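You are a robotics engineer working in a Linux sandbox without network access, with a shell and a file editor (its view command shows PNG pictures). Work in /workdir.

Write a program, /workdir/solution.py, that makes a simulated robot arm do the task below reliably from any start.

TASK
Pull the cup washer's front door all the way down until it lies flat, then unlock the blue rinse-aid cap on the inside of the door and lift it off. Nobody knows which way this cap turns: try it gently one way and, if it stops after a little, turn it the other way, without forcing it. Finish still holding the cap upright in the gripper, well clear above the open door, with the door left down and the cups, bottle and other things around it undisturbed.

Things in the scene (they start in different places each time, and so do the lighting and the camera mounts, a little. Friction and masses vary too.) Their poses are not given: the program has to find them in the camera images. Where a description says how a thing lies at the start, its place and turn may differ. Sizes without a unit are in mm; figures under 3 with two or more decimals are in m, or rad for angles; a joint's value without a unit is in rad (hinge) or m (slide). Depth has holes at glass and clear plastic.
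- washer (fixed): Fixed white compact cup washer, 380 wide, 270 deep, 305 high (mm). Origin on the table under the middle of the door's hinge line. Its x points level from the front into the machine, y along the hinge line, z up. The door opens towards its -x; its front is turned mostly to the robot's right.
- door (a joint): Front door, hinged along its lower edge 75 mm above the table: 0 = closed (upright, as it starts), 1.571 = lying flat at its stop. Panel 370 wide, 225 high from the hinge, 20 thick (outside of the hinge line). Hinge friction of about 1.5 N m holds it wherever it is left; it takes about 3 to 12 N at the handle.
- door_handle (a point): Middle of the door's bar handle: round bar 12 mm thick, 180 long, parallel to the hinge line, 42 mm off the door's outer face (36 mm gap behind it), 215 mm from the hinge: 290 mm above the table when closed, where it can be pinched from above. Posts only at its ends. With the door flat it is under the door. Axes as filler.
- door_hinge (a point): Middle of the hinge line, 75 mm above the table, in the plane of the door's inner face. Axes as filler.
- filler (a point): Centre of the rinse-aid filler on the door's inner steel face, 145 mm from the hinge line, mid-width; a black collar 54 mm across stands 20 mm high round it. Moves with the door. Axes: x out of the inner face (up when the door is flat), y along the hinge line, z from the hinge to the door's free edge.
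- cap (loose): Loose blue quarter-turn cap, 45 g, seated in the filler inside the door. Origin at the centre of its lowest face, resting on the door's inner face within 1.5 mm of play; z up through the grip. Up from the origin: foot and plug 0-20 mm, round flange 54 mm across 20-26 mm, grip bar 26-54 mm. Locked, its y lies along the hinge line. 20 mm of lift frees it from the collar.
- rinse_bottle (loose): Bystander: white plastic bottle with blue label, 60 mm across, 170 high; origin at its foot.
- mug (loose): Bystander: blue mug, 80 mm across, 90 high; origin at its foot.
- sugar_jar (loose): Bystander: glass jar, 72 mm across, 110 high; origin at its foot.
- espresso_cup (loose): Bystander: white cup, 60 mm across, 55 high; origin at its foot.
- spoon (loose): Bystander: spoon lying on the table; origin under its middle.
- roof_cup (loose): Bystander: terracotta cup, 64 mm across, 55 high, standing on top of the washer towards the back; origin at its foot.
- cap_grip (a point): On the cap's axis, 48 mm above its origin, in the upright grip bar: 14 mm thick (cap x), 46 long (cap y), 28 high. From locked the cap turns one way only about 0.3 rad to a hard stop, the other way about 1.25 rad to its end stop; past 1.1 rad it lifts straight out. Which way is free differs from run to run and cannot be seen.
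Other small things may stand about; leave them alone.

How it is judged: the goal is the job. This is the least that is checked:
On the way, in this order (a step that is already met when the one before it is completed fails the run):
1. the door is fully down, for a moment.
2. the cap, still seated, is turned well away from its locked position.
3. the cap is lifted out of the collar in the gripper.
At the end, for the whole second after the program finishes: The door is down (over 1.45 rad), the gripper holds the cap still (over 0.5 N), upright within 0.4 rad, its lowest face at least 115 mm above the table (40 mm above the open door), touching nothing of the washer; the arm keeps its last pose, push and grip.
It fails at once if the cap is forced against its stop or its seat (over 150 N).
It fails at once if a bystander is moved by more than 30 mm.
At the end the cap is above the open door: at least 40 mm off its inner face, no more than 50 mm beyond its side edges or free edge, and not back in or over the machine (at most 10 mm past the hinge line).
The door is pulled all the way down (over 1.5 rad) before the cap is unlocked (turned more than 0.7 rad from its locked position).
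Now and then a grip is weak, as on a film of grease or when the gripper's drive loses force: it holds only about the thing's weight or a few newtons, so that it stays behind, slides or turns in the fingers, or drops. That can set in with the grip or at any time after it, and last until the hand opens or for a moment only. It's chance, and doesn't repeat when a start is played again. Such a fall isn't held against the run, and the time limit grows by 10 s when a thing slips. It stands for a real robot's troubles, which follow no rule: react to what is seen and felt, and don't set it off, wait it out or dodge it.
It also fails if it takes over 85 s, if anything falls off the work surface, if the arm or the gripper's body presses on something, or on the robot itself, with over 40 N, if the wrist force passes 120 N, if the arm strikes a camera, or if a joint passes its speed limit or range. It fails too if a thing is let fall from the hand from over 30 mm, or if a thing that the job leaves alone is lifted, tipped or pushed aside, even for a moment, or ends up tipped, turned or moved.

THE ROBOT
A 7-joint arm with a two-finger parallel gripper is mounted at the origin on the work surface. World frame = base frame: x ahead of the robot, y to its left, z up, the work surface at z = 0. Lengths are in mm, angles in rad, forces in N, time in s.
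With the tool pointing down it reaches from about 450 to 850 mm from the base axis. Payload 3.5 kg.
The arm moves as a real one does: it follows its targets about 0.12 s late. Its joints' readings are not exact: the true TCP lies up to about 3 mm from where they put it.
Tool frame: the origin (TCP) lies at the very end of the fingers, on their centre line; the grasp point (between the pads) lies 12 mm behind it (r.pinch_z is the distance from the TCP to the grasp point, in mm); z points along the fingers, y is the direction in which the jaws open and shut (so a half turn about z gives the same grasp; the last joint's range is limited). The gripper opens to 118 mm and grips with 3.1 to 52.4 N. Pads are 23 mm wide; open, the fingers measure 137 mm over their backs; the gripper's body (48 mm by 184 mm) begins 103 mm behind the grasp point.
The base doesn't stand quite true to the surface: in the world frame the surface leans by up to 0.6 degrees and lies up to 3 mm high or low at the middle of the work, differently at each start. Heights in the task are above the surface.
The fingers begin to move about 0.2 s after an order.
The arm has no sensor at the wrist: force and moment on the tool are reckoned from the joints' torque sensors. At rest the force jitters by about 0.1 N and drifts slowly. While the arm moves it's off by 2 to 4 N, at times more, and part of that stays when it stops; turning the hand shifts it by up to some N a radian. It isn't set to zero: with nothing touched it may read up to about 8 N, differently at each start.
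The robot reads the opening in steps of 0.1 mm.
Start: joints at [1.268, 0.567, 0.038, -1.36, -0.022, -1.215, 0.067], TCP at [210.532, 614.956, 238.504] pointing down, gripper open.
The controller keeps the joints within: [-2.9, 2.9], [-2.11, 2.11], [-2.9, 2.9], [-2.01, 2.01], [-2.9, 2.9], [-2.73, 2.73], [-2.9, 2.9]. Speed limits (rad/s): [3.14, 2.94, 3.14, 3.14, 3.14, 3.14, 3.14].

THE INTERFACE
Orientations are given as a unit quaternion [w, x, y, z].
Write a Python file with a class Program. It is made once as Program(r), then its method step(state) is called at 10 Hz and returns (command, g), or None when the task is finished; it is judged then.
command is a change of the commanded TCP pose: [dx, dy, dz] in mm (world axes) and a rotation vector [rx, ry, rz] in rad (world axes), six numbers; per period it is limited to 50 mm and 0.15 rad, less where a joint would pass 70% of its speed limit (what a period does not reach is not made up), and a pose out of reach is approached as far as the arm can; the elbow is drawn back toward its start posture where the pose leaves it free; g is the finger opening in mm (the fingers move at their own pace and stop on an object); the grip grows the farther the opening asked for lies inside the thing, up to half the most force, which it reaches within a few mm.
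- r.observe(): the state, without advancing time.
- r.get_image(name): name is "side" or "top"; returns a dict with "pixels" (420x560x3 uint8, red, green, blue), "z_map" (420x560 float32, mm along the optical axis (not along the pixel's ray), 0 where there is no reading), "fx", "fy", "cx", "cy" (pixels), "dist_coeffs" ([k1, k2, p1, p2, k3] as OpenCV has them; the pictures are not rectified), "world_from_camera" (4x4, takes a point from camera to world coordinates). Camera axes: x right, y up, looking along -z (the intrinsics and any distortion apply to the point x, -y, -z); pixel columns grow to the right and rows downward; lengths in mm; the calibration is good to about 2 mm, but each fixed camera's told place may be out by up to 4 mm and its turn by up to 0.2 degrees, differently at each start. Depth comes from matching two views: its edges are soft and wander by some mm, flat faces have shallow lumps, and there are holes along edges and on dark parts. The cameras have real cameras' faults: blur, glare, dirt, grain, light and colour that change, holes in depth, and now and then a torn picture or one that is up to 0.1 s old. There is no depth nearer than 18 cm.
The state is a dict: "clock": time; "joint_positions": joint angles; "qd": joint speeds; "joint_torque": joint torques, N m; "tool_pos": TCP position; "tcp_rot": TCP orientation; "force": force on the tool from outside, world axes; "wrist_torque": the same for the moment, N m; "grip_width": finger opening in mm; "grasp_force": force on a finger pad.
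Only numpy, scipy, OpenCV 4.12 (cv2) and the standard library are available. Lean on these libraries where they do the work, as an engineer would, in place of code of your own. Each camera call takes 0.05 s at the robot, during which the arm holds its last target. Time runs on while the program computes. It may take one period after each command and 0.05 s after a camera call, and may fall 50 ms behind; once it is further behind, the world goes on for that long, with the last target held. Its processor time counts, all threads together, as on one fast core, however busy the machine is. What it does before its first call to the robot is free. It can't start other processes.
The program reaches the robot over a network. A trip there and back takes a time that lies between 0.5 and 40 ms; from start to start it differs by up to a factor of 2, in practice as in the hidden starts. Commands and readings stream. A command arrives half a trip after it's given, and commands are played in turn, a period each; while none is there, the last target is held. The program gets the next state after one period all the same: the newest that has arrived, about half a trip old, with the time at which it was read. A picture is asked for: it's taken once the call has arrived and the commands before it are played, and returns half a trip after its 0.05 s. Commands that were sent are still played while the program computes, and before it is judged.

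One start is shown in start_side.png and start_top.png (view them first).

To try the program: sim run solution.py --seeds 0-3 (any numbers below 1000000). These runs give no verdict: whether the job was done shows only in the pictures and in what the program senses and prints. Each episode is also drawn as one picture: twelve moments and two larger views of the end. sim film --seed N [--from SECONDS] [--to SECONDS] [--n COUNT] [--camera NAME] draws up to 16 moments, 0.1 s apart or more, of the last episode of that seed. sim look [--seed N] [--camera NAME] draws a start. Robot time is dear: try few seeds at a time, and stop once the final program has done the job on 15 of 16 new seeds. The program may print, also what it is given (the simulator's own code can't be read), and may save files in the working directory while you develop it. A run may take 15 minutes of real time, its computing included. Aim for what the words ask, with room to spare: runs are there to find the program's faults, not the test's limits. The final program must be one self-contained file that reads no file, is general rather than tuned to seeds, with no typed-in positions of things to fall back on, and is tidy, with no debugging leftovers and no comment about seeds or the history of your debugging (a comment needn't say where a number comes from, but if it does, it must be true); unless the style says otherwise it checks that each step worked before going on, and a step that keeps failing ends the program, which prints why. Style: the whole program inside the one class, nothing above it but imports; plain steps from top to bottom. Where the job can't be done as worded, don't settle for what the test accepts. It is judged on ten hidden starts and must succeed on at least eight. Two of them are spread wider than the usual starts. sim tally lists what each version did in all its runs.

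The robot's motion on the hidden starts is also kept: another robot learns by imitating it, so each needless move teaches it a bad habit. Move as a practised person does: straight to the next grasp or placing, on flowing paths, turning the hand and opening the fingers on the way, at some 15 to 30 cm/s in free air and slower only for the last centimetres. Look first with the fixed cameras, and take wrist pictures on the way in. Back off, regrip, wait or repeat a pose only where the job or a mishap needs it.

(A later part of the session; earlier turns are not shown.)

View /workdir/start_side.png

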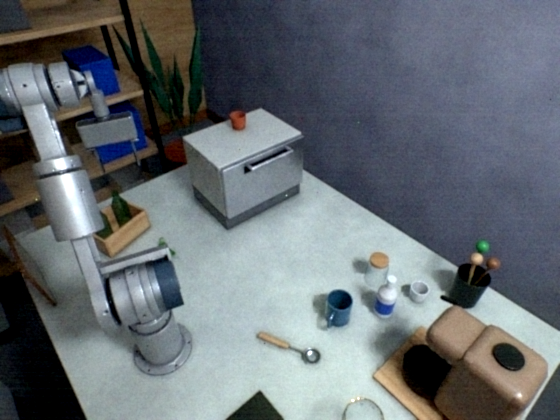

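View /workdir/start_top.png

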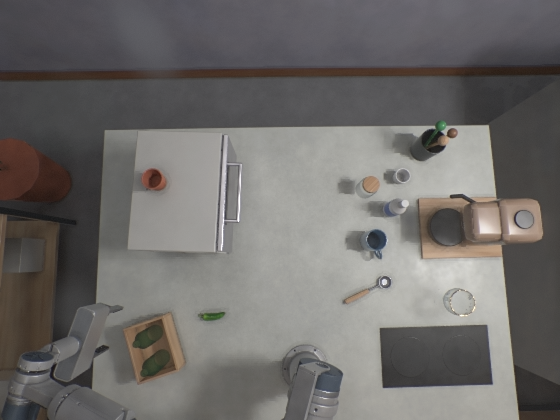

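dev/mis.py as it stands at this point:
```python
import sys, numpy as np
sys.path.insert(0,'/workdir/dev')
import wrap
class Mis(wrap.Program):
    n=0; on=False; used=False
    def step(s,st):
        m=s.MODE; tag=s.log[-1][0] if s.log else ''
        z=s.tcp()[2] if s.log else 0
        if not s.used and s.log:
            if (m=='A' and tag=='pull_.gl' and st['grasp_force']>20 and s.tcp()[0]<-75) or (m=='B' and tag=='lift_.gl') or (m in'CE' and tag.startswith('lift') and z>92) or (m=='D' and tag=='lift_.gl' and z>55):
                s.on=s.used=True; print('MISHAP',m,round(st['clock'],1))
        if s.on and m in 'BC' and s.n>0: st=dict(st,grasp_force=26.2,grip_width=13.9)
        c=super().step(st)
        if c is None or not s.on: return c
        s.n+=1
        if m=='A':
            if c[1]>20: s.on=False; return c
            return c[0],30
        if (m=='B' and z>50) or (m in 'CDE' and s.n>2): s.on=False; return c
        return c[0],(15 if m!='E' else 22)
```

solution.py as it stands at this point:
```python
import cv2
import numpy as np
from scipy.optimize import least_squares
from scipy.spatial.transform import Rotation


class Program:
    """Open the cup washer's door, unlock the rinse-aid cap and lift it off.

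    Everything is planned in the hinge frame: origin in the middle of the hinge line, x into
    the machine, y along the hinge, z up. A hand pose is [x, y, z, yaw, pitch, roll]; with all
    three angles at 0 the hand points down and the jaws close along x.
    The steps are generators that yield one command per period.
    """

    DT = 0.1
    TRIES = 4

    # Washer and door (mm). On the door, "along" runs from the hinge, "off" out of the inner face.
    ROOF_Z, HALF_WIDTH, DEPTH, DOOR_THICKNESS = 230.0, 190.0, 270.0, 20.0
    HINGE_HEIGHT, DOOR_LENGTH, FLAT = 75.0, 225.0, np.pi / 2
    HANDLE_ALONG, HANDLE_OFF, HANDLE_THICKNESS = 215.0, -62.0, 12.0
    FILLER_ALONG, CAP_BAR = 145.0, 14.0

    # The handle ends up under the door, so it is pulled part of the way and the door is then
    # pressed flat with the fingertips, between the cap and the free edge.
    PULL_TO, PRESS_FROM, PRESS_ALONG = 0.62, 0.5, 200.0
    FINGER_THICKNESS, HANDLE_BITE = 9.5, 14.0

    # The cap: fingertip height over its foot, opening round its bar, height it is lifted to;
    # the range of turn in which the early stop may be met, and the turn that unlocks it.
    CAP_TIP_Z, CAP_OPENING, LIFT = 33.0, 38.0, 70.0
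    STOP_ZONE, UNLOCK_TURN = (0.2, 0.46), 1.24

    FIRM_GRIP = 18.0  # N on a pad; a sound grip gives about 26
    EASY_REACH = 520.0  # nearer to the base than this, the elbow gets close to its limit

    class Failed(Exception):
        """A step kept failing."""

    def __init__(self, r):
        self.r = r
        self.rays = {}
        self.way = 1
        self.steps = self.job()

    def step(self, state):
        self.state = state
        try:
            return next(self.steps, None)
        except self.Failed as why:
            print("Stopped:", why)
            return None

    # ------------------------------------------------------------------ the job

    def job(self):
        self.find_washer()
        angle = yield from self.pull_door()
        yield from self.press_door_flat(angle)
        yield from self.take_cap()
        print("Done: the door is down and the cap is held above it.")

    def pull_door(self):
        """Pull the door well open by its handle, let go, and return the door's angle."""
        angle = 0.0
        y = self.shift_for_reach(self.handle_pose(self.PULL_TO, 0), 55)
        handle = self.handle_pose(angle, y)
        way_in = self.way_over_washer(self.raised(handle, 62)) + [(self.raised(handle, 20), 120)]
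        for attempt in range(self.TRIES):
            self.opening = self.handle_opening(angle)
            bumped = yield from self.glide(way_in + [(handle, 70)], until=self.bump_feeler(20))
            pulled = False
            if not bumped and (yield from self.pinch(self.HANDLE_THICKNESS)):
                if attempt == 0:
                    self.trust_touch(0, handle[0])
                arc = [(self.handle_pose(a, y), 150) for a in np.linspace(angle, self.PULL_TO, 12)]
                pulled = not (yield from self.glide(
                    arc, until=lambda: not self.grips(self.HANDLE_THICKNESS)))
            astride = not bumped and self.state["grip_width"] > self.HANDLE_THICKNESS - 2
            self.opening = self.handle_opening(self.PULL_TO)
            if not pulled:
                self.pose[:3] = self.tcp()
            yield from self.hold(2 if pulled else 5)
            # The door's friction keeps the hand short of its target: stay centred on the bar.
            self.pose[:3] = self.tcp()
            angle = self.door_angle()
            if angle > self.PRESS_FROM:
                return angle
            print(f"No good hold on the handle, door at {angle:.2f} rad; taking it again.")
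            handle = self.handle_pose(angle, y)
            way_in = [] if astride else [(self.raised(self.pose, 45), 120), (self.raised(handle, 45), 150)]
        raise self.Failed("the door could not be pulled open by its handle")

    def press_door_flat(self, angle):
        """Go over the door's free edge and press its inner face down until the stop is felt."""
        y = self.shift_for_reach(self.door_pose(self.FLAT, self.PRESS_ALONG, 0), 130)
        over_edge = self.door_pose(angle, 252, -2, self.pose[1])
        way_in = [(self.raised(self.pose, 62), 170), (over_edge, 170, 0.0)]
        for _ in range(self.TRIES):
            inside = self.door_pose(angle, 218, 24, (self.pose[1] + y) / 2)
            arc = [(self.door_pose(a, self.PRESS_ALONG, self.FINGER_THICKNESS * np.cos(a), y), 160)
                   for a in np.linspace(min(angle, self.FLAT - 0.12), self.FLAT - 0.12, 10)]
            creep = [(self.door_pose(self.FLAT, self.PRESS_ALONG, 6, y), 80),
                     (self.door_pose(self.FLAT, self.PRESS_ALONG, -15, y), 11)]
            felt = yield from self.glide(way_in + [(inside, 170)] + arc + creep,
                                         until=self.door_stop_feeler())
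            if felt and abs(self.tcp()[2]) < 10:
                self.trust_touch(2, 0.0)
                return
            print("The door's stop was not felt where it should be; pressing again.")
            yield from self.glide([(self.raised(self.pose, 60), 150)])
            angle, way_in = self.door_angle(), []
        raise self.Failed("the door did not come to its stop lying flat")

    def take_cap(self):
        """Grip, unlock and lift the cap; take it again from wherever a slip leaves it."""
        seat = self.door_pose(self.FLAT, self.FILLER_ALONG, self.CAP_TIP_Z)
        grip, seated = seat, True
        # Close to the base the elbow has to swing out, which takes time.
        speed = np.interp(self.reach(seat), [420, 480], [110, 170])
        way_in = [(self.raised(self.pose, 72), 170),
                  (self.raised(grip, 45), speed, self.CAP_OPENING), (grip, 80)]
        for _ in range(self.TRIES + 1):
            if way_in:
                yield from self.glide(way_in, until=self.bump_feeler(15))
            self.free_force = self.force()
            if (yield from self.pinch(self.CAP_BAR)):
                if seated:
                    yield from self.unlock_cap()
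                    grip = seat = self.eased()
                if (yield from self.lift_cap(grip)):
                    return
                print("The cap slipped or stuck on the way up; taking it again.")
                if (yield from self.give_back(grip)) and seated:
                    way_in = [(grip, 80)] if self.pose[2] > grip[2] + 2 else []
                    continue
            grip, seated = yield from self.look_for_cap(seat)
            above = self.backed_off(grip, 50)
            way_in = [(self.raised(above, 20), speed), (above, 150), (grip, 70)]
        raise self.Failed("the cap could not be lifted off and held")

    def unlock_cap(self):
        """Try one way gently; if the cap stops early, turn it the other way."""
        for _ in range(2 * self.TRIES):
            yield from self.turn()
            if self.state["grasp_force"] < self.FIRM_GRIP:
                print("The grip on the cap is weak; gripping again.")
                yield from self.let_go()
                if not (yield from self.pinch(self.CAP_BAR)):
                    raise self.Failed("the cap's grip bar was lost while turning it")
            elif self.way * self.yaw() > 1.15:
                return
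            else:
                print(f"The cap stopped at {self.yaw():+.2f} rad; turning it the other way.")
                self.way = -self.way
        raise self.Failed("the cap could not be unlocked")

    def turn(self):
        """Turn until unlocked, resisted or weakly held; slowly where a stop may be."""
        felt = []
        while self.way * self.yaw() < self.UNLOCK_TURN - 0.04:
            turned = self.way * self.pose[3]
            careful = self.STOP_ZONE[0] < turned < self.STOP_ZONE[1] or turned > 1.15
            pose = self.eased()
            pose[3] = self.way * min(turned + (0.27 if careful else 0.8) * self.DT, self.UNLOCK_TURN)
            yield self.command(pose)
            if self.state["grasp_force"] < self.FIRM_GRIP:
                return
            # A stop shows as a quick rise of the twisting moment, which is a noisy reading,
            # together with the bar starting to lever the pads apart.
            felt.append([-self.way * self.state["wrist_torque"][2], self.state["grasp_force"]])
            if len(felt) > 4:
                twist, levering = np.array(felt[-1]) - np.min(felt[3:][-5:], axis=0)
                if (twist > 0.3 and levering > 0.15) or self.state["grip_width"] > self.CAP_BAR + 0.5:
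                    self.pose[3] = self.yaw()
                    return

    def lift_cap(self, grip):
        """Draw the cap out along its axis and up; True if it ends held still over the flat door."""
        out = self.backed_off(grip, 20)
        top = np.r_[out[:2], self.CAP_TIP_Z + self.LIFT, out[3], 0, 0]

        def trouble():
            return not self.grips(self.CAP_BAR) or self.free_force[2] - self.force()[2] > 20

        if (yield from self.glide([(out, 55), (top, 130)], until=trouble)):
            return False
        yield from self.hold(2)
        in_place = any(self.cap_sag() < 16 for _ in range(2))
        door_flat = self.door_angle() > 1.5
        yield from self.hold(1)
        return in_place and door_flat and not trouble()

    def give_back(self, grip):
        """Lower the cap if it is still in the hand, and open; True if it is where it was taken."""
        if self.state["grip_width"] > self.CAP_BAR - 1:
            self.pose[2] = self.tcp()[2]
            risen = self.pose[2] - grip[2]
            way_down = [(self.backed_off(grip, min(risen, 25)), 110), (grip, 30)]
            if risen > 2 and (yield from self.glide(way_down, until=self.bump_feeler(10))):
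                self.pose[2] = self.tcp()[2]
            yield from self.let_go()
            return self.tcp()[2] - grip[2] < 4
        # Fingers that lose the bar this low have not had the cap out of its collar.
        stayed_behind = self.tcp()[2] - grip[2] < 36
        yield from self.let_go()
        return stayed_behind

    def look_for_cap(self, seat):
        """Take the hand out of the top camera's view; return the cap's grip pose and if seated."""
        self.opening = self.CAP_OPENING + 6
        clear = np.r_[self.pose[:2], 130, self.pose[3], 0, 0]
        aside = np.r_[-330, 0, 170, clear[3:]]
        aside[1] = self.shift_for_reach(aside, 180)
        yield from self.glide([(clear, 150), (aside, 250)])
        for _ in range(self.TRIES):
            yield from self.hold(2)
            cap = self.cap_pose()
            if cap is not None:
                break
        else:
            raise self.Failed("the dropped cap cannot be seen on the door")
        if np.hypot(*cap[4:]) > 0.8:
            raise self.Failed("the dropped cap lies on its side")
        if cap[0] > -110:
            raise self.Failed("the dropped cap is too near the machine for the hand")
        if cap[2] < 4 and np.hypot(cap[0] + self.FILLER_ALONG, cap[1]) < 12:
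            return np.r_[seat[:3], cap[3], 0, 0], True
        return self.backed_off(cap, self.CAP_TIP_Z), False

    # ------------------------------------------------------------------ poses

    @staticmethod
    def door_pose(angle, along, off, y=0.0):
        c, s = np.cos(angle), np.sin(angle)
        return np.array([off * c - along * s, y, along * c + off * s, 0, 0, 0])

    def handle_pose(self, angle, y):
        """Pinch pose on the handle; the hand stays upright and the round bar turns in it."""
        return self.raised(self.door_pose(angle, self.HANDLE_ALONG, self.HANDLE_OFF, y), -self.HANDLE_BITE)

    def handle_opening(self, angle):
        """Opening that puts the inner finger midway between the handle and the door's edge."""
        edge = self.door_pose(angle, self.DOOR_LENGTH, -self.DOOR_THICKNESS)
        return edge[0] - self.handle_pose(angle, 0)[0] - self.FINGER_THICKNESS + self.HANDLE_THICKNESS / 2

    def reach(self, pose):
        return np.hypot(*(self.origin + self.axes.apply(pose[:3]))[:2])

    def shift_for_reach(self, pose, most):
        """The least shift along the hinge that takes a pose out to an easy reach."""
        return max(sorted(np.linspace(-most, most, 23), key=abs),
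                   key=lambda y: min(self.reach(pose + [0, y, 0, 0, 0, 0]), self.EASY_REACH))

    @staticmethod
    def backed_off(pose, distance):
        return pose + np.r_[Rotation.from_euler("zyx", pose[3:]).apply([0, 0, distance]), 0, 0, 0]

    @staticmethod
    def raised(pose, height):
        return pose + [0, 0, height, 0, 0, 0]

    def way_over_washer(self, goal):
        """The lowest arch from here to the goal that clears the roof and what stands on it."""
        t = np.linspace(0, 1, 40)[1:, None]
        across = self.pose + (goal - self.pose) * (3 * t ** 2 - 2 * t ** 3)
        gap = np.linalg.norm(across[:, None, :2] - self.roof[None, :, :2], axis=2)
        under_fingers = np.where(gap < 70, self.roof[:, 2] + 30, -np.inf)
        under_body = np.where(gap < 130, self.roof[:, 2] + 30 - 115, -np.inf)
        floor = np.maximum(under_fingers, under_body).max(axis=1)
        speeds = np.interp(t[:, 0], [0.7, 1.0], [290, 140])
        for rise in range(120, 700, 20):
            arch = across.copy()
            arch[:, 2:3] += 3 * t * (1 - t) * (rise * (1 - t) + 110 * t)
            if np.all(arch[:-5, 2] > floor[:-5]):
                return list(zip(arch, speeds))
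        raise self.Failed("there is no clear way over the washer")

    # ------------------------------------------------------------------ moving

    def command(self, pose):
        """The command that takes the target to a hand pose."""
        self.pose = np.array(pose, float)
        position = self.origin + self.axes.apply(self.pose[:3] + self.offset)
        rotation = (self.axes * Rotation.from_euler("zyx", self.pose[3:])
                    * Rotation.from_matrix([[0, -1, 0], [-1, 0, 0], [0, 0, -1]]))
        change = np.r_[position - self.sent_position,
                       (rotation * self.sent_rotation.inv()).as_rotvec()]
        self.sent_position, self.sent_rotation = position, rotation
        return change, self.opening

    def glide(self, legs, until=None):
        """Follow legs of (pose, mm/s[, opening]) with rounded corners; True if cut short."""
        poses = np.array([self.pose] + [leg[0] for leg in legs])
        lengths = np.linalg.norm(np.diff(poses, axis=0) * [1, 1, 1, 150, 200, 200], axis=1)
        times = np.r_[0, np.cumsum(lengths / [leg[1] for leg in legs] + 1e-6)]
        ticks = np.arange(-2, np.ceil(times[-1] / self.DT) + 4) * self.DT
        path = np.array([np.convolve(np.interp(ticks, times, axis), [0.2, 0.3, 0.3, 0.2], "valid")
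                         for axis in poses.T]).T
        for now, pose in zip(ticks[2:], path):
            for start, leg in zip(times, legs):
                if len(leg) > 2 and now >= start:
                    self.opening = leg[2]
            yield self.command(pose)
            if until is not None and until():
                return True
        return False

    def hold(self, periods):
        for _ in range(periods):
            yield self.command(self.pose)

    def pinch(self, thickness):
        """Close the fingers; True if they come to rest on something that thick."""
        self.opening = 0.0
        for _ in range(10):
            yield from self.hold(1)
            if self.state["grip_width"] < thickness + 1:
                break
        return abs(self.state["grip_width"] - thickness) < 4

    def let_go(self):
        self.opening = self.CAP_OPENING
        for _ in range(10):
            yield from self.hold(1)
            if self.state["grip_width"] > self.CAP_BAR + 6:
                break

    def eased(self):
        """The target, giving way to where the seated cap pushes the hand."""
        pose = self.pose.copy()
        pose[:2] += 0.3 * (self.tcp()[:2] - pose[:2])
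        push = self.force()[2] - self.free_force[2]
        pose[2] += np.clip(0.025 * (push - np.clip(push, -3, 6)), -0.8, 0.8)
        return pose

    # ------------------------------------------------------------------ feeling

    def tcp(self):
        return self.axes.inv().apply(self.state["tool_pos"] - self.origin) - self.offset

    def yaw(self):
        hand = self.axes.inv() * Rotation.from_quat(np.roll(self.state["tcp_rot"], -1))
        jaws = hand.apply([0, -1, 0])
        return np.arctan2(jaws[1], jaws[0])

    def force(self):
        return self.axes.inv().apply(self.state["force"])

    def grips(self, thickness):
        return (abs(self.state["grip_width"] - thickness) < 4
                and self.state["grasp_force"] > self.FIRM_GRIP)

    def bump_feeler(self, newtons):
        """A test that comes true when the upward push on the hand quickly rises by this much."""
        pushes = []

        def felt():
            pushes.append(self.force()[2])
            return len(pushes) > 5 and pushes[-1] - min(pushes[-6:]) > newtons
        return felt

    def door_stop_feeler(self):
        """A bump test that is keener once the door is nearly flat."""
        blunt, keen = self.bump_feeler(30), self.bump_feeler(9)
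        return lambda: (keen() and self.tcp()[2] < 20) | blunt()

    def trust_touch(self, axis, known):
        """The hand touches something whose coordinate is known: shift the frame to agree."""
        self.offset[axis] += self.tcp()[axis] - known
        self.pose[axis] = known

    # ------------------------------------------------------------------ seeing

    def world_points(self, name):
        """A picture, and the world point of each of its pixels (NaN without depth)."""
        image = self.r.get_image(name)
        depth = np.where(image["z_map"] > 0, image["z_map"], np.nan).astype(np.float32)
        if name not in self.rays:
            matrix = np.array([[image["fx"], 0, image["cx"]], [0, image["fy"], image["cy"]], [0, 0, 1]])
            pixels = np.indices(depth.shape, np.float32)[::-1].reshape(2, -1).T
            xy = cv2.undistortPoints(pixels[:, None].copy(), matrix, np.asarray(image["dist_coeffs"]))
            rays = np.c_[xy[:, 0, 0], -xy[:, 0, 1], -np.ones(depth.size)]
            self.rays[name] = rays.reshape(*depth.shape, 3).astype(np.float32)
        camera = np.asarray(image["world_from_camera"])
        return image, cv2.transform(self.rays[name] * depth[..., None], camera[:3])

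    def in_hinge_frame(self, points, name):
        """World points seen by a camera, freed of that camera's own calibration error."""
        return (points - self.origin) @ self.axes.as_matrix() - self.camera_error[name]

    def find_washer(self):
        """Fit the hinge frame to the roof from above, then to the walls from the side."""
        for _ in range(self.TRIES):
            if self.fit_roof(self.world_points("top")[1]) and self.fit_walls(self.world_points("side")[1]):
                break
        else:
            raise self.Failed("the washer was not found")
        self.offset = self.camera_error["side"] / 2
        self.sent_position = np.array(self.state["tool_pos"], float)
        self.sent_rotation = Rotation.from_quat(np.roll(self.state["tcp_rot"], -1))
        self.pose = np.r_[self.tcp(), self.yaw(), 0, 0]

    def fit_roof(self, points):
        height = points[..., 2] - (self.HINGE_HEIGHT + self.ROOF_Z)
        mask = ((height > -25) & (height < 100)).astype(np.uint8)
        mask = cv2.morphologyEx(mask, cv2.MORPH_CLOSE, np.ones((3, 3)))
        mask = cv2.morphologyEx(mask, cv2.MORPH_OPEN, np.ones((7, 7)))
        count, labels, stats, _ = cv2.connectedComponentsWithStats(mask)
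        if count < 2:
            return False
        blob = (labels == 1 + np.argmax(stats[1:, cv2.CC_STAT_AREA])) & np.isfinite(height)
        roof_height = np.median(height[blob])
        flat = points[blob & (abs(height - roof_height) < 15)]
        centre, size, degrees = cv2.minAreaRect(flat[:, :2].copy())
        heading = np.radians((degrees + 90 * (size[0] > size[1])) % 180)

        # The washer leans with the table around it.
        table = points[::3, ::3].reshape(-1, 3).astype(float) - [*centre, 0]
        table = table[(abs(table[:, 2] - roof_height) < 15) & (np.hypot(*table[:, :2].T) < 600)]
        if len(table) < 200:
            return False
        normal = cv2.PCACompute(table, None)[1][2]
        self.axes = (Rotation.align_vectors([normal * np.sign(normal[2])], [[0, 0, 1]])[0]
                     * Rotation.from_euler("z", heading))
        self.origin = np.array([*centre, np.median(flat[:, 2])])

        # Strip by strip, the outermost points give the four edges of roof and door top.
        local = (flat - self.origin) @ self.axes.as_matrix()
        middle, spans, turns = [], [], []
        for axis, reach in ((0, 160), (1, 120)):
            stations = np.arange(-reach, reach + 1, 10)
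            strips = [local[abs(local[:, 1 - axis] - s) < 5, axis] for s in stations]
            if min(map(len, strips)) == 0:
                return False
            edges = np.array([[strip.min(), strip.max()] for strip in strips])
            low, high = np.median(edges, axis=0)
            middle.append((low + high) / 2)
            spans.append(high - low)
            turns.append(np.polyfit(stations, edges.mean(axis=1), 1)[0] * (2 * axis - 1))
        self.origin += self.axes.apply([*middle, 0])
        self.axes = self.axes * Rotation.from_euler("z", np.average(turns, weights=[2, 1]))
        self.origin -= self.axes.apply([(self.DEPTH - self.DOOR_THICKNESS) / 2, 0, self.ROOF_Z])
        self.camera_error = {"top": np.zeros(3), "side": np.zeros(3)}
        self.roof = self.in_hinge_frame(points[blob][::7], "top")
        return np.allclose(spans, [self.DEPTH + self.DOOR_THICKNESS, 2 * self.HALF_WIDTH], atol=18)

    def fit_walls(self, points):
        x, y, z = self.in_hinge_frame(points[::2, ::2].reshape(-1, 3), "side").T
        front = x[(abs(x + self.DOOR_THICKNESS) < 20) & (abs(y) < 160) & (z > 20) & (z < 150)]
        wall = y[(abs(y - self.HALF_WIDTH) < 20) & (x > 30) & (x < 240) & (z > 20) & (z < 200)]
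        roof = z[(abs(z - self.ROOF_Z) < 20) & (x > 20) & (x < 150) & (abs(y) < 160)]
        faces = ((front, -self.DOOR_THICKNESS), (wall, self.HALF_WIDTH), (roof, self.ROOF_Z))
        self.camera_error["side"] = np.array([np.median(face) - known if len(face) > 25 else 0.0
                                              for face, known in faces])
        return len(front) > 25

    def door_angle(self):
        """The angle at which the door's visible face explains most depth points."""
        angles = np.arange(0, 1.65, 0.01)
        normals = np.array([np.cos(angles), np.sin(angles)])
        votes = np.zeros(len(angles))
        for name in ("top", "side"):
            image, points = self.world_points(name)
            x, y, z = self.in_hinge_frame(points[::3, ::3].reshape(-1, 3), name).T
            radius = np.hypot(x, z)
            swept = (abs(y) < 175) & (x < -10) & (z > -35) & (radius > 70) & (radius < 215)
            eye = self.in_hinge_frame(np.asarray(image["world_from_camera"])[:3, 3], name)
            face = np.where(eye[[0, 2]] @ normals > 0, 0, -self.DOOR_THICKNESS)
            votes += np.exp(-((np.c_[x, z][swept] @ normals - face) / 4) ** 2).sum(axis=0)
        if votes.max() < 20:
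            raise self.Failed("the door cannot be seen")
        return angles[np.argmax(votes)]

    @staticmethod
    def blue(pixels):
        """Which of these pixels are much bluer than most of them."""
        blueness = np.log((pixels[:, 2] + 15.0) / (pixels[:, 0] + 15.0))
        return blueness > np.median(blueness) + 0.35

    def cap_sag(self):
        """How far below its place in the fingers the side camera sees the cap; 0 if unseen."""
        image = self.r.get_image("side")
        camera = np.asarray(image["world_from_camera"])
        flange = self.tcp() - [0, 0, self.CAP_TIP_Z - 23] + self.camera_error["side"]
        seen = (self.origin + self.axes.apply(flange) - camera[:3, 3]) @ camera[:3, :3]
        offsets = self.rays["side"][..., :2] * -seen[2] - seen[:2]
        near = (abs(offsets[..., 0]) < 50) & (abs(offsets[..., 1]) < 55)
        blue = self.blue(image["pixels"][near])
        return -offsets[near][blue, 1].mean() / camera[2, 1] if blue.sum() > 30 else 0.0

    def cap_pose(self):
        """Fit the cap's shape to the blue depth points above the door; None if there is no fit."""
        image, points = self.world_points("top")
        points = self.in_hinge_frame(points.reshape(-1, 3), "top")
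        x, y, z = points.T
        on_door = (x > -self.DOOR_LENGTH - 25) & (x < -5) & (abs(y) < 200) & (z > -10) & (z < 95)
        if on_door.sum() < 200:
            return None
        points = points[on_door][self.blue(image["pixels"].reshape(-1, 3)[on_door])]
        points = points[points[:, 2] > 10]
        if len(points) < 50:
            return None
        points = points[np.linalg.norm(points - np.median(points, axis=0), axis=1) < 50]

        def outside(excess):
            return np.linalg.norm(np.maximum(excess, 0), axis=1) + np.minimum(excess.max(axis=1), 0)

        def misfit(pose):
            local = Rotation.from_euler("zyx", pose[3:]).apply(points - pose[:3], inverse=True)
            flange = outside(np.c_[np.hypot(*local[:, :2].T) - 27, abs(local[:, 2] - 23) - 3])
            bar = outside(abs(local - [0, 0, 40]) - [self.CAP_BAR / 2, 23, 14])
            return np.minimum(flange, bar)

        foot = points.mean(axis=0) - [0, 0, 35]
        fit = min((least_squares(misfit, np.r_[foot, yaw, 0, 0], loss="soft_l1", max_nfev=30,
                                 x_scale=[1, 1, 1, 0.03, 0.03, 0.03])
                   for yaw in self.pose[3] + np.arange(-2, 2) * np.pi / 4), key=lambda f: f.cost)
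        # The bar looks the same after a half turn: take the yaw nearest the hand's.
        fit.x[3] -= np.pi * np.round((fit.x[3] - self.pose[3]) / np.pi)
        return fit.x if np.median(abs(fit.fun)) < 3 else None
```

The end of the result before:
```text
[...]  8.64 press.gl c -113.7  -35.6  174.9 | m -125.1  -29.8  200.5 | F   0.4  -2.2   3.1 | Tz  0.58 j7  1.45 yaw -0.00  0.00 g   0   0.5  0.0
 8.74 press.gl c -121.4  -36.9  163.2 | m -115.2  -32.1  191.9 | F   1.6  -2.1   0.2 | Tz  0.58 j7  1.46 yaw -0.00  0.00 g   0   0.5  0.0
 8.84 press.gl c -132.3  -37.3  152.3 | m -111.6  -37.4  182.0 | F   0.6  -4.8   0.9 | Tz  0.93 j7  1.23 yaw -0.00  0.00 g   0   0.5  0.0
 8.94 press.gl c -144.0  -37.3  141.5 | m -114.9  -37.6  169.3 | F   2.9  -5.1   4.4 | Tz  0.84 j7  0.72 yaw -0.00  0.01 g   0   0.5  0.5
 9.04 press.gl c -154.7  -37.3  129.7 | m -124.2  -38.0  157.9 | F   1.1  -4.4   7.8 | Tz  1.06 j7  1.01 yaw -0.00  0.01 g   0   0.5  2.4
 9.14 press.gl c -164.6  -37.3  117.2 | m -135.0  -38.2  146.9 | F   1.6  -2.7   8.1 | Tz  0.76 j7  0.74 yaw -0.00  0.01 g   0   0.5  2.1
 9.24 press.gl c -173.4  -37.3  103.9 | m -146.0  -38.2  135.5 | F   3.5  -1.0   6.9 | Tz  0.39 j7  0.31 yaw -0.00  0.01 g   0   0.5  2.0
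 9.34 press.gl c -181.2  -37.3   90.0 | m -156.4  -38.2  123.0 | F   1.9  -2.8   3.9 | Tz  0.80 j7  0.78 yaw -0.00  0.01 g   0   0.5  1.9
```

```bash
cd /workdir; python3 - <<'E'
s=open('solution.py').read()
def rep(a,b):
    global s
    assert s.count(a)==1,a
    s=s.replace(a,b)
def sec(a,b,new):
    global s
    i=s.index(a); j=s.index(b,i); s=s[:i]+new+s[j:]
rep("self.glide(way_in + [(handle, 70)], until=self.bump_feeler(20))","self.descend(way_in + [(handle, 70)], 20)")
rep("self.glide(way_in, until=self.bump_feeler(15))","self.descend(way_in, 15)")
rep("way_in = [(grip, 80)] if self.pose[2] > grip[2] + 2 else []","way_in = self.last_stretch(grip) if self.pose[2] > grip[2] + 4 else []")
rep("(above, 150), (grip, 70)]","(above, 150)] + self.last_stretch(grip)")
rep("return self.backed_off(cap, self.CAP_TIP_Z), False","return self.backed_off(cap, self.CAP_TIP_Z + 2), False")
sec("    def give_back","    def look_for_cap",'''    def give_back(self, grip):
        """Lower the cap if it is still in the hand, and open; True if it is where it was taken."""
        def empty():
            return self.state["grip_width"] < self.CAP_BAR - 0.5

        self.pose[2] = self.tcp()[2]
        risen = self.pose[2] - grip[2]
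        if risen > 2 and not empty():
            way_down = [(self.backed_off(grip, min(risen, 32)), 90), (grip, 17)]
            yield from self.descend(way_down, 8, or_when=empty)
        if empty():
            # Fingers that lose the bar this low have not had the cap out of its collar.
            in_place = risen < 36
            self.pose[2] = max(self.tcp()[2] + 5, grip[2] + 30)
        else:
            in_place = self.tcp()[2] - grip[2] < 4
        yield from self.let_go()
        return in_place

''')
rep('''    def way_over_washer''','''    def last_stretch(self, grip):
        """Legs onto a cap that has slipped, and may not lie quite as expected."""
        return [(self.backed_off(grip, 12), 70), (grip, 20)]

    def way_over_washer''')
rep('''    def hold(self''','''    def descend(self, legs, newtons, or_when=lambda: False):
        """Glide down, but stop and ease off at a bump; True if cut short."""
        bumped = self.bump_feeler(newtons)
        stopped = yield from self.glide(legs, until=lambda: bumped() or or_when())
        if stopped:
            self.pose[2] = self.tcp()[2] + 2
        return stopped

    def hold(self''')
rep("        self.way = 1\n","        self.way = 1  # the direction in which the cap is tried\n")
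open('solution.py','w').write(s)
m=open('dev/mis.py').read()
m=m.replace("(m=='B' and z>50) or (m in 'CDE' and s.n>2)","(m=='B' and z>42) or (m in 'CDE' and s.n>2)")
m=m.replace("        if s.on and m in 'BC' and s.n>0:","        if m=='F' and s.log and tag=='lift_.gl' and z>70 and not s.used: s.used=True; st=dict(st,grasp_force=9.0); print('MISHAP F')\n        if s.on and m in 'BC' and s.n>0:")
open('dev/mis.py','w').write(m)
E
sed "s/'A'/'F'/" dev/mA.py > dev/mF.py
rm data/l_*; for a in "B 18" "C 19" "D 20" "E 22" "F 23"; do set -- $a; sim run dev/m$1.py --seeds $2 | grep -v drawn; done; cat solution.py; awk 'length>110' solution.py
```

```text
seed 18: ran (20.53 s)
  peaks (forces smoothed over 0.04 s; joint_speed as a share of its limit): {'wrist_N': 28.21, 'joint_speed': 0.25}
  printed:
    door 0.57; MISHAP B 14.5
    The cap slipped or stuck on the way up; taking it again.
    sag 6.3; door 1.56; Done: the door is down and the cap is held above it.
    /workdir/data/l_195678.pkl origin [477. 263.  76.] [-0.005 -0.007  1.152] side err [1.  0.  5.3] offset [-0.9  0.   1.2]
1 run
seed 19: ran (25.08 s)
  peaks (forces smoothed over 0.04 s; joint_speed as a share of its limit): {'wrist_N': 24.75, 'joint_speed': 0.26}
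  printed:
    door 0.58; MISHAP C 15.0
    sag -0.4; door 1.57; The cap slipped or stuck on the way up; taking it again.
    cap [-1.3865e+02 -1.4000e-01 -1.3000e-01  1.1700e+00 -9.0000e-02  3.0000e-02]
    sag 1.3; door 1.56; Done: the door is down and the cap is held above it.
    /workdir/data/l_234194.pkl origin [467. 329.  75.] [-1.000e-03 -8.000e-03  1.131e+00] side err [-1.7  0.   3.9] offset [-3.3  0.   1.7]
1 run
seed 20: ran (25.22 s)
  peaks (forces smoothed over 0.04 s; joint_speed as a share of its limit): {'wrist_N': 23.06, 'joint_speed': 0.43}
  printed:
    door 0.58; The grip on the cap is weak; gripping again.
    MISHAP D 15.6
    The cap slipped or stuck on the way up; taking it again.
    cap [-1.398e+02 -3.200e-01  8.650e+00  1.600e+00  1.000e-02 -2.300e-01]
    sag 9.4; door 1.57; Done: the door is down and the cap is held above it.
    /workdir/data/l_397850.pkl origin [465. 216.  81.] [-0.005  0.008  1.414] side err [ 5.2 -4.6 -8.9] offset [ 3.8 -2.3 -6.9]
1 run
seed 22: ran (23.81 s)
  peaks (forces smoothed over 0.04 s; joint_speed as a share of its limit): {'wrist_N': 32.2, 'joint_speed': 0.23}
  printed:
    door 0.6; MISHAP E 15.0
    sag -0.3; door 1.58; The cap slipped or stuck on the way up; taking it again.
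    cap [-141.42    3.99   12.1     1.23   -0.34   -0.  ]
    sag 9.0; door 1.58; Done: the door is down and the cap is held above it.
    /workdir/data/l_92173.pkl origin [564. 150.  82.] [0.004 0.003 1.49 ] side err [ 5.3 -0.6 -7.4] offset [ 3.2 -0.3 -7.9]
1 run
seed 23: ran (21.32 s)
  peaks (forces smoothed over 0.04 s; joint_speed as a share of its limit): {'wrist_N': 32.22, 'joint_speed': 0.22}
  printed:
    door 0.59; The cap stopped at +0.30 rad; turning it the other way.
    MISHAP F
    The cap slipped or stuck on the way up; taking it again.
    sag -1.1; door 1.57; Done: the door is down and the cap is held above it.
    /workdir/data/l_413326.pkl origin [582. 250.  78.] [-0.005  0.004  1.166] side err [ 1.   7.2 -4.8] offset [ 1.5  3.6 -0.7]
1 run
import cv2
import numpy as np
from scipy.optimize import least_squares
from scipy.spatial.transform import Rotation


class Program:
    """Open the cup washer's door, unlock the rinse-aid cap and lift it off.

    Everything is planned in the hinge frame: origin in the middle of the hinge line, x into
    the machine, y along the hinge, z up. A hand pose is [x, y, z, yaw, pitch, roll]; with all
    three angles at 0 the hand points down and the jaws close along x.
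    The steps are generators that yield one command per period.
    """

    DT = 0.1
    TRIES = 4

    # Washer and door (mm). On the door, "along" runs from the hinge, "off" out of the inner face.
    ROOF_Z, HALF_WIDTH, DEPTH, DOOR_THICKNESS = 230.0, 190.0, 270.0, 20.0
    HINGE_HEIGHT, DOOR_LENGTH, FLAT = 75.0, 225.0, np.pi / 2
    HANDLE_ALONG, HANDLE_OFF, HANDLE_THICKNESS = 215.0, -62.0, 12.0
    FILLER_ALONG, CAP_BAR = 145.0, 14.0

    # The handle ends up under the door, so it is pulled part of the way and the door is then
    # pressed flat with the fingertips, between the cap and the free edge.
    PULL_TO, PRESS_FROM, PRESS_ALONG = 0.62, 0.5, 200.0
    FINGER_THICKNESS, HANDLE_BITE = 9.5, 14.0

    # The cap: fingertip height over its foot, opening round its bar, height it is lifted to;
    # the range of turn in which the early stop may be met, and the turn that unlocks it.
    CAP_TIP_Z, CAP_OPENING, LIFT = 33.0, 38.0, 70.0
    STOP_ZONE, UNLOCK_TURN = (0.2, 0.46), 1.24

    FIRM_GRIP = 18.0  # N on a pad; a sound grip gives about 26
    EASY_REACH = 520.0  # nearer to the base than this, the elbow gets close to its limit

    class Failed(Exception):
        """A step kept failing."""

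    def __init__(self, r):
        self.r = r
        self.rays = {}
        self.way = 1  # the direction in which the cap is tried
        self.steps = self.job()

    def step(self, state):
        self.state = state
        try:
            return next(self.steps, None)
        except self.Failed as why:
            print("Stopped:", why)
            return None

    # ------------------------------------------------------------------ the job

    def job(self):
        self.find_washer()
        angle = yield from self.pull_door()
        yield from self.press_door_flat(angle)
        yield from self.take_cap()
        print("Done: the door is down and the cap is held above it.")

    def pull_door(self):
        """Pull the door well open by its handle, let go, and return the door's angle."""
        angle = 0.0
        y = self.shift_for_reach(self.handle_pose(self.PULL_TO, 0), 55)
        handle = self.handle_pose(angle, y)
        way_in = self.way_over_washer(self.raised(handle, 62)) + [(self.raised(handle, 20), 120)]
        for attempt in range(self.TRIES):
            self.opening = self.handle_opening(angle)
            bumped = yield from self.descend(way_in + [(handle, 70)], 20)
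            pulled = False
            if not bumped and (yield from self.pinch(self.HANDLE_THICKNESS)):
                if attempt == 0:
                    self.trust_touch(0, handle[0])
                arc = [(self.handle_pose(a, y), 150) for a in np.linspace(angle, self.PULL_TO, 12)]
                pulled = not (yield from self.glide(
                    arc, until=lambda: not self.grips(self.HANDLE_THICKNESS)))
            astride = not bumped and self.state["grip_width"] > self.HANDLE_THICKNESS - 2
            self.opening = self.handle_opening(self.PULL_TO)
            if not pulled:
                self.pose[:3] = self.tcp()
            yield from self.hold(2 if pulled else 5)
            # The door's friction keeps the hand short of its target: stay centred on the bar.
            self.pose[:3] = self.tcp()
            angle = self.door_angle()
            if angle > self.PRESS_FROM:
                return angle
            print(f"No good hold on the handle, door at {angle:.2f} rad; taking it again.")
            handle = self.handle_pose(angle, y)
            way_in = [] if astride else [(self.raised(self.pose, 45), 120), (self.raised(handle, 45), 150)]
        raise self.Failed("the door could not be pulled open by its handle")

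    def press_door_flat(self, angle):
        """Go over the door's free edge and press its inner face down until the stop is felt."""
        y = self.shift_for_reach(self.door_pose(self.FLAT, self.PRESS_ALONG, 0), 130)
        over_edge = self.door_pose(angle, 252, -2, self.pose[1])
        way_in = [(self.raised(self.pose, 62), 170), (over_edge, 170, 0.0)]
        for _ in range(self.TRIES):
            inside = self.door_pose(angle, 218, 24, (self.pose[1] + y) / 2)
            arc = [(self.door_pose(a, self.PRESS_ALONG, self.FINGER_THICKNESS * np.cos(a), y), 160)
                   for a in np.linspace(min(angle, self.FLAT - 0.12), self.FLAT - 0.12, 10)]
            creep = [(self.door_pose(self.FLAT, self.PRESS_ALONG, 6, y), 80),
                     (self.door_pose(self.FLAT, self.PRESS_ALONG, -15, y), 11)]
            felt = yield from self.glide(way_in + [(inside, 170)] + arc + creep,
                                         until=self.door_stop_feeler())
            if felt and abs(self.tcp()[2]) < 10:
                self.trust_touch(2, 0.0)
                return
            print("The door's stop was not felt where it should be; pressing again.")
            yield from self.glide([(self.raised(self.pose, 60), 150)])
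            angle, way_in = self.door_angle(), []
        raise self.Failed("the door did not come to its stop lying flat")

    def take_cap(self):
        """Grip, unlock and lift the cap; take it again from wherever a slip leaves it."""
        seat = self.door_pose(self.FLAT, self.FILLER_ALONG, self.CAP_TIP_Z)
        grip, seated = seat, True
        # Close to the base the elbow has to swing out, which takes time.
        speed = np.interp(self.reach(seat), [420, 480], [110, 170])
        way_in = [(self.raised(self.pose, 72), 170),
                  (self.raised(grip, 45), speed, self.CAP_OPENING), (grip, 80)]
        for _ in range(self.TRIES + 1):
            if way_in:
                yield from self.descend(way_in, 15)
            self.free_force = self.force()
            if (yield from self.pinch(self.CAP_BAR)):
                if seated:
                    yield from self.unlock_cap()
                    grip = seat = self.eased()
                if (yield from self.lift_cap(grip)):
                    return
                print("The cap slipped or stuck on the way up; taking it again.")
                if (yield from self.give_back(grip)) and seated:
                    way_in = self.last_stretch(grip) if self.pose[2] > grip[2] + 4 else []
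                    continue
            grip, seated = yield from self.look_for_cap(seat)
            above = self.backed_off(grip, 50)
            way_in = [(self.raised(above, 20), speed), (above, 150)] + self.last_stretch(grip)
        raise self.Failed("the cap could not be lifted off and held")

    def unlock_cap(self):
        """Try one way gently; if the cap stops early, turn it the other way."""
        for _ in range(2 * self.TRIES):
            yield from self.turn()
            if self.state["grasp_force"] < self.FIRM_GRIP:
                print("The grip on the cap is weak; gripping again.")
                yield from self.let_go()
                if not (yield from self.pinch(self.CAP_BAR)):
                    raise self.Failed("the cap's grip bar was lost while turning it")
            elif self.way * self.yaw() > 1.15:
                return
            else:
                print(f"The cap stopped at {self.yaw():+.2f} rad; turning it the other way.")
                self.way = -self.way
        raise self.Failed("the cap could not be unlocked")

    def turn(self):
        """Turn until unlocked, resisted or weakly held; slowly where a stop may be."""
        felt = []
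        while self.way * self.yaw() < self.UNLOCK_TURN - 0.04:
            turned = self.way * self.pose[3]
            careful = self.STOP_ZONE[0] < turned < self.STOP_ZONE[1] or turned > 1.15
            pose = self.eased()
            pose[3] = self.way * min(turned + (0.27 if careful else 0.8) * self.DT, self.UNLOCK_TURN)
            yield self.command(pose)
            if self.state["grasp_force"] < self.FIRM_GRIP:
                return
            # A stop shows as a quick rise of the twisting moment, which is a noisy reading,
            # together with the bar starting to lever the pads apart.
            felt.append([-self.way * self.state["wrist_torque"][2], self.state["grasp_force"]])
            if len(felt) > 4:
                twist, levering = np.array(felt[-1]) - np.min(felt[3:][-5:], axis=0)
                if (twist > 0.3 and levering > 0.15) or self.state["grip_width"] > self.CAP_BAR + 0.5:
                    self.pose[3] = self.yaw()
                    return

    def lift_cap(self, grip):
        """Draw the cap out along its axis and up; True if it ends held still over the flat door."""
        out = self.backed_off(grip, 20)
        top = np.r_[out[:2], self.CAP_TIP_Z + self.LIFT, out[3], 0, 0]

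        def trouble():
            return not self.grips(self.CAP_BAR) or self.free_force[2] - self.force()[2] > 20

        if (yield from self.glide([(out, 55), (top, 130)], until=trouble)):
            return False
        yield from self.hold(2)
        in_place = any(self.cap_sag() < 16 for _ in range(2))
        door_flat = self.door_angle() > 1.5
        yield from self.hold(1)
        return in_place and door_flat and not trouble()

    def give_back(self, grip):
        """Lower the cap if it is still in the hand, and open; True if it is where it was taken."""
        def empty():
            return self.state["grip_width"] < self.CAP_BAR - 0.5

        self.pose[2] = self.tcp()[2]
        risen = self.pose[2] - grip[2]
        if risen > 2 and not empty():
            way_down = [(self.backed_off(grip, min(risen, 32)), 90), (grip, 17)]
            yield from self.descend(way_down, 8, or_when=empty)
        if empty():
            # Fingers that lose the bar this low have not had the cap out of its collar.
            in_place = risen < 36
            self.pose[2] = max(self.tcp()[2] + 5, grip[2] + 30)
        else:
            in_place = self.tcp()[2] - grip[2] < 4
        yield from self.let_go()
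        return in_place

    def look_for_cap(self, seat):
        """Take the hand out of the top camera's view; return the cap's grip pose and if seated."""
        self.opening = self.CAP_OPENING + 6
        clear = np.r_[self.pose[:2], 130, self.pose[3], 0, 0]
        aside = np.r_[-330, 0, 170, clear[3:]]
        aside[1] = self.shift_for_reach(aside, 180)
        yield from self.glide([(clear, 150), (aside, 250)])
        for _ in range(self.TRIES):
            yield from self.hold(2)
            cap = self.cap_pose()
            if cap is not None:
                break
        else:
            raise self.Failed("the dropped cap cannot be seen on the door")
        if np.hypot(*cap[4:]) > 0.8:
            raise self.Failed("the dropped cap lies on its side")
        if cap[0] > -110:
            raise self.Failed("the dropped cap is too near the machine for the hand")
        if cap[2] < 4 and np.hypot(cap[0] + self.FILLER_ALONG, cap[1]) < 12:
            return np.r_[seat[:3], cap[3], 0, 0], True
        return self.backed_off(cap, self.CAP_TIP_Z + 2), False

    # ------------------------------------------------------------------ poses

    @staticmethod
    def door_pose(angle, along, off, y=0.0):
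        c, s = np.cos(angle), np.sin(angle)
        return np.array([off * c - along * s, y, along * c + off * s, 0, 0, 0])

    def handle_pose(self, angle, y):
        """Pinch pose on the handle; the hand stays upright and the round bar turns in it."""
        return self.raised(self.door_pose(angle, self.HANDLE_ALONG, self.HANDLE_OFF, y), -self.HANDLE_BITE)

    def handle_opening(self, angle):
        """Opening that puts the inner finger midway between the handle and the door's edge."""
        edge = self.door_pose(angle, self.DOOR_LENGTH, -self.DOOR_THICKNESS)
        return edge[0] - self.handle_pose(angle, 0)[0] - self.FINGER_THICKNESS + self.HANDLE_THICKNESS / 2

    def reach(self, pose):
        return np.hypot(*(self.origin + self.axes.apply(pose[:3]))[:2])

    def shift_for_reach(self, pose, most):
        """The least shift along the hinge that takes a pose out to an easy reach."""
        return max(sorted(np.linspace(-most, most, 23), key=abs),
                   key=lambda y: min(self.reach(pose + [0, y, 0, 0, 0, 0]), self.EASY_REACH))

    @staticmethod
    def backed_off(pose, distance):
        return pose + np.r_[Rotation.from_euler("zyx", pose[3:]).apply([0, 0, distance]), 0, 0, 0]

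    @staticmethod
    def raised(pose, height):
        return pose + [0, 0, height, 0, 0, 0]

    def last_stretch(self, grip):
        """Legs onto a cap that has slipped, and may not lie quite as expected."""
        return [(self.backed_off(grip, 12), 70), (grip, 20)]

    def way_over_washer(self, goal):
        """The lowest arch from here to the goal that clears the roof and what stands on it."""
        t = np.linspace(0, 1, 40)[1:, None]
        across = self.pose + (goal - self.pose) * (3 * t ** 2 - 2 * t ** 3)
        gap = np.linalg.norm(across[:, None, :2] - self.roof[None, :, :2], axis=2)
        under_fingers = np.where(gap < 70, self.roof[:, 2] + 30, -np.inf)
        under_body = np.where(gap < 130, self.roof[:, 2] + 30 - 115, -np.inf)
        floor = np.maximum(under_fingers, under_body).max(axis=1)
        speeds = np.interp(t[:, 0], [0.7, 1.0], [290, 140])
        for rise in range(120, 700, 20):
            arch = across.copy()
            arch[:, 2:3] += 3 * t * (1 - t) * (rise * (1 - t) + 110 * t)
            if np.all(arch[:-5, 2] > floor[:-5]):
                return list(zip(arch, speeds))
        raise self.Failed("there is no clear way over the washer")

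    # ------------------------------------------------------------------ moving

    def command(self, pose):
        """The command that takes the target to a hand pose."""
        self.pose = np.array(pose, float)
        position = self.origin + self.axes.apply(self.pose[:3] + self.offset)
        rotation = (self.axes * Rotation.from_euler("zyx", self.pose[3:])
                    * Rotation.from_matrix([[0, -1, 0], [-1, 0, 0], [0, 0, -1]]))
        change = np.r_[position - self.sent_position,
                       (rotation * self.sent_rotation.inv()).as_rotvec()]
        self.sent_position, self.sent_rotation = position, rotation
        return change, self.opening

    def glide(self, legs, until=None):
        """Follow legs of (pose, mm/s[, opening]) with rounded corners; True if cut short."""
        poses = np.array([self.pose] + [leg[0] for leg in legs])
        lengths = np.linalg.norm(np.diff(poses, axis=0) * [1, 1, 1, 150, 200, 200], axis=1)
        times = np.r_[0, np.cumsum(lengths / [leg[1] for leg in legs] + 1e-6)]
        ticks = np.arange(-2, np.ceil(times[-1] / self.DT) + 4) * self.DT
        path = np.array([np.convolve(np.interp(ticks, times, axis), [0.2, 0.3, 0.3, 0.2], "valid")
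                         for axis in poses.T]).T
        for now, pose in zip(ticks[2:], path):
            for start, leg in zip(times, legs):
                if len(leg) > 2 and now >= start:
                    self.opening = leg[2]
            yield self.command(pose)
            if until is not None and until():
                return True
        return False

    def descend(self, legs, newtons, or_when=lambda: False):
        """Glide down, but stop and ease off at a bump; True if cut short."""
        bumped = self.bump_feeler(newtons)
        stopped = yield from self.glide(legs, until=lambda: bumped() or or_when())
        if stopped:
            self.pose[2] = self.tcp()[2] + 2
        return stopped

    def hold(self, periods):
        for _ in range(periods):
            yield self.command(self.pose)

    def pinch(self, thickness):
        """Close the fingers; True if they come to rest on something that thick."""
        self.opening = 0.0
        for _ in range(10):
            yield from self.hold(1)
            if self.state["grip_width"] < thickness + 1:
                break
        return abs(self.state["grip_width"] - thickness) < 4

    def let_go(self):
        self.opening = self.CAP_OPENING
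        for _ in range(10):
            yield from self.hold(1)
            if self.state["grip_width"] > self.CAP_BAR + 6:
                break

    def eased(self):
        """The target, giving way to where the seated cap pushes the hand."""
        pose = self.pose.copy()
        pose[:2] += 0.3 * (self.tcp()[:2] - pose[:2])
        push = self.force()[2] - self.free_force[2]
        pose[2] += np.clip(0.025 * (push - np.clip(push, -3, 6)), -0.8, 0.8)
        return pose

    # ------------------------------------------------------------------ feeling

    def tcp(self):
        return self.axes.inv().apply(self.state["tool_pos"] - self.origin) - self.offset

    def yaw(self):
        hand = self.axes.inv() * Rotation.from_quat(np.roll(self.state["tcp_rot"], -1))
        jaws = hand.apply([0, -1, 0])
        return np.arctan2(jaws[1], jaws[0])

    def force(self):
        return self.axes.inv().apply(self.state["force"])

    def grips(self, thickness):
        return (abs(self.state["grip_width"] - thickness) < 4
                and self.state["grasp_force"] > self.FIRM_GRIP)

    def bump_feeler(self, newtons):
        """A test that comes true when the upward push on the hand quickly rises by this much."""
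        pushes = []

        def felt():
            pushes.append(self.force()[2])
            return len(pushes) > 5 and pushes[-1] - min(pushes[-6:]) > newtons
        return felt

    def door_stop_feeler(self):
        """A bump test that is keener once the door is nearly flat."""
        blunt, keen = self.bump_feeler(30), self.bump_feeler(9)
        return lambda: (keen() and self.tcp()[2] < 20) | blunt()

    def trust_touch(self, axis, known):
        """The hand touches something whose coordinate is known: shift the frame to agree."""
        self.offset[axis] += self.tcp()[axis] - known
        self.pose[axis] = known

    # ------------------------------------------------------------------ seeing

    def world_points(self, name):
        """A picture, and the world point of each of its pixels (NaN without depth)."""
        image = self.r.get_image(name)
        depth = np.where(image["z_map"] > 0, image["z_map"], np.nan).astype(np.float32)
        if name not in self.rays:
            matrix = np.array([[image["fx"], 0, image["cx"]], [0, image["fy"], image["cy"]], [0, 0, 1]])
            pixels = np.indices(depth.shape, np.float32)[::-1].reshape(2, -1).T
            xy = cv2.undistortPoints(pixels[:, None].copy(), matrix, np.asarray(image["dist_coeffs"]))
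            rays = np.c_[xy[:, 0, 0], -xy[:, 0, 1], -np.ones(depth.size)]
            self.rays[name] = rays.reshape(*depth.shape, 3).astype(np.float32)
        camera = np.asarray(image["world_from_camera"])
        return image, cv2.transform(self.rays[name] * depth[..., None], camera[:3])

    def in_hinge_frame(self, points, name):
        """World points seen by a camera, freed of that camera's own calibration error."""
        return (points - self.origin) @ self.axes.as_matrix() - self.camera_error[name]

    def find_washer(self):
        """Fit the hinge frame to the roof from above, then to the walls from the side."""
        for _ in range(self.TRIES):
            if self.fit_roof(self.world_points("top")[1]) and self.fit_walls(self.world_points("side")[1]):
                break
        else:
            raise self.Failed("the washer was not found")
        self.offset = self.camera_error["side"] / 2
        self.sent_position = np.array(self.state["tool_pos"], float)
        self.sent_rotation = Rotation.from_quat(np.roll(self.state["tcp_rot"], -1))
        self.pose = np.r_[self.tcp(), self.yaw(), 0, 0]

    def fit_roof(self, points):
        height = points[..., 2] - (self.HINGE_HEIGHT + self.ROOF_Z)
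        mask = ((height > -25) & (height < 100)).astype(np.uint8)
        mask = cv2.morphologyEx(mask, cv2.MORPH_CLOSE, np.ones((3, 3)))
        mask = cv2.morphologyEx(mask, cv2.MORPH_OPEN, np.ones((7, 7)))
        count, labels, stats, _ = cv2.connectedComponentsWithStats(mask)
        if count < 2:
            return False
        blob = (labels == 1 + np.argmax(stats[1:, cv2.CC_STAT_AREA])) & np.isfinite(height)
        roof_height = np.median(height[blob])
        flat = points[blob & (abs(height - roof_height) < 15)]
        centre, size, degrees = cv2.minAreaRect(flat[:, :2].copy())
        heading = np.radians((degrees + 90 * (size[0] > size[1])) % 180)

        # The washer leans with the table around it.
        table = points[::3, ::3].reshape(-1, 3).astype(float) - [*centre, 0]
        table = table[(abs(table[:, 2] - roof_height) < 15) & (np.hypot(*table[:, :2].T) < 600)]
        if len(table) < 200:
            return False
        normal = cv2.PCACompute(table, None)[1][2]
        self.axes = (Rotation.align_vectors([normal * np.sign(normal[2])], [[0, 0, 1]])[0]
                     * Rotation.from_euler("z", heading))
        self.origin = np.array([*centre, np.median(flat[:, 2])])

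        # Strip by strip, the outermost points give the four edges of roof and door top.
        local = (flat - self.origin) @ self.axes.as_matrix()
        middle, spans, turns = [], [], []
        for axis, reach in ((0, 160), (1, 120)):
            stations = np.arange(-reach, reach + 1, 10)
            strips = [local[abs(local[:, 1 - axis] - s) < 5, axis] for s in stations]
            if min(map(len, strips)) == 0:
                return False
            edges = np.array([[strip.min(), strip.max()] for strip in strips])
            low, high = np.median(edges, axis=0)
            middle.append((low + high) / 2)
            spans.append(high - low)
            turns.append(np.polyfit(stations, edges.mean(axis=1), 1)[0] * (2 * axis - 1))
        self.origin += self.axes.apply([*middle, 0])
        self.axes = self.axes * Rotation.from_euler("z", np.average(turns, weights=[2, 1]))
        self.origin -= self.axes.apply([(self.DEPTH - self.DOOR_THICKNESS) / 2, 0, self.ROOF_Z])
        self.camera_error = {"top": np.zeros(3), "side": np.zeros(3)}
        self.roof = self.in_hinge_frame(points[blob][::7], "top")
        return np.allclose(spans, [self.DEPTH + self.DOOR_THICKNESS, 2 * self.HALF_WIDTH], atol=18)

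    def fit_walls(self, points):
        x, y, z = self.in_hinge_frame(points[::2, ::2].reshape(-1, 3), "side").T
        front = x[(abs(x + self.DOOR_THICKNESS) < 20) & (abs(y) < 160) & (z > 20) & (z < 150)]
        wall = y[(abs(y - self.HALF_WIDTH) < 20) & (x > 30) & (x < 240) & (z > 20) & (z < 200)]
        roof = z[(abs(z - self.ROOF_Z) < 20) & (x > 20) & (x < 150) & (abs(y) < 160)]
        faces = ((front, -self.DOOR_THICKNESS), (wall, self.HALF_WIDTH), (roof, self.ROOF_Z))
        self.camera_error["side"] = np.array([np.median(face) - known if len(face) > 25 else 0.0
                                              for face, known in faces])
        return len(front) > 25

    def door_angle(self):
        """The angle at which the door's visible face explains most depth points."""
        angles = np.arange(0, 1.65, 0.01)
        normals = np.array([np.cos(angles), np.sin(angles)])
        votes = np.zeros(len(angles))
        for name in ("top", "side"):
            image, points = self.world_points(name)
            x, y, z = self.in_hinge_frame(points[::3, ::3].reshape(-1, 3), name).T
            radius = np.hypot(x, z)
            swept = (abs(y) < 175) & (x < -10) & (z > -35) & (radius > 70) & (radius < 215)
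            eye = self.in_hinge_frame(np.asarray(image["world_from_camera"])[:3, 3], name)
            face = np.where(eye[[0, 2]] @ normals > 0, 0, -self.DOOR_THICKNESS)
            votes += np.exp(-((np.c_[x, z][swept] @ normals - face) / 4) ** 2).sum(axis=0)
        if votes.max() < 20:
            raise self.Failed("the door cannot be seen")
        return angles[np.argmax(votes)]

    @staticmethod
    def blue(pixels):
        """Which of these pixels are much bluer than most of them."""
        blueness = np.log((pixels[:, 2] + 15.0) / (pixels[:, 0] + 15.0))
        return blueness > np.median(blueness) + 0.35

    def cap_sag(self):
        """How far below its place in the fingers the side camera sees the cap; 0 if unseen."""
        image = self.r.get_image("side")
        camera = np.asarray(image["world_from_camera"])
        flange = self.tcp() - [0, 0, self.CAP_TIP_Z - 23] + self.camera_error["side"]
        seen = (self.origin + self.axes.apply(flange) - camera[:3, 3]) @ camera[:3, :3]
        offsets = self.rays["side"][..., :2] * -seen[2] - seen[:2]
        near = (abs(offsets[..., 0]) < 50) & (abs(offsets[..., 1]) < 55)
        blue = self.blue(image["pixels"][near])
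        return -offsets[near][blue, 1].mean() / camera[2, 1] if blue.sum() > 30 else 0.0

    def cap_pose(self):
        """Fit the cap's shape to the blue depth points above the door; None if there is no fit."""
        image, points = self.world_points("top")
        points = self.in_hinge_frame(points.reshape(-1, 3), "top")
        x, y, z = points.T
        on_door = (x > -self.DOOR_LENGTH - 25) & (x < -5) & (abs(y) < 200) & (z > -10) & (z < 95)
        if on_door.sum() < 200:
            return None
        points = points[on_door][self.blue(image["pixels"].reshape(-1, 3)[on_door])]
        points = points[points[:, 2] > 10]
        if len(points) < 50:
            return None
        points = points[np.linalg.norm(points - np.median(points, axis=0), axis=1) < 50]

        def outside(excess):
            return np.linalg.norm(np.maximum(excess, 0), axis=1) + np.minimum(excess.max(axis=1), 0)

        def misfit(pose):
            local = Rotation.from_euler("zyx", pose[3:]).apply(points - pose[:3], inverse=True)
            flange = outside(np.c_[np.hypot(*local[:, :2].T) - 27, abs(local[:, 2] - 23) - 3])
            bar = outside(abs(local - [0, 0, 40]) - [self.CAP_BAR / 2, 23, 14])
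            return np.minimum(flange, bar)

        foot = points.mean(axis=0) - [0, 0, 35]
        fit = min((least_squares(misfit, np.r_[foot, yaw, 0, 0], loss="soft_l1", max_nfev=30,
                                 x_scale=[1, 1, 1, 0.03, 0.03, 0.03])
                   for yaw in self.pose[3] + np.arange(-2, 2) * np.pi / 4), key=lambda f: f.cost)
        # The bar looks the same after a half turn: take the yaw nearest the hand's.
        fit.x[3] -= np.pi * np.round((fit.x[3] - self.pose[3]) / np.pi)
        return fit.x if np.median(abs(fit.fun)) < 3 else None
```

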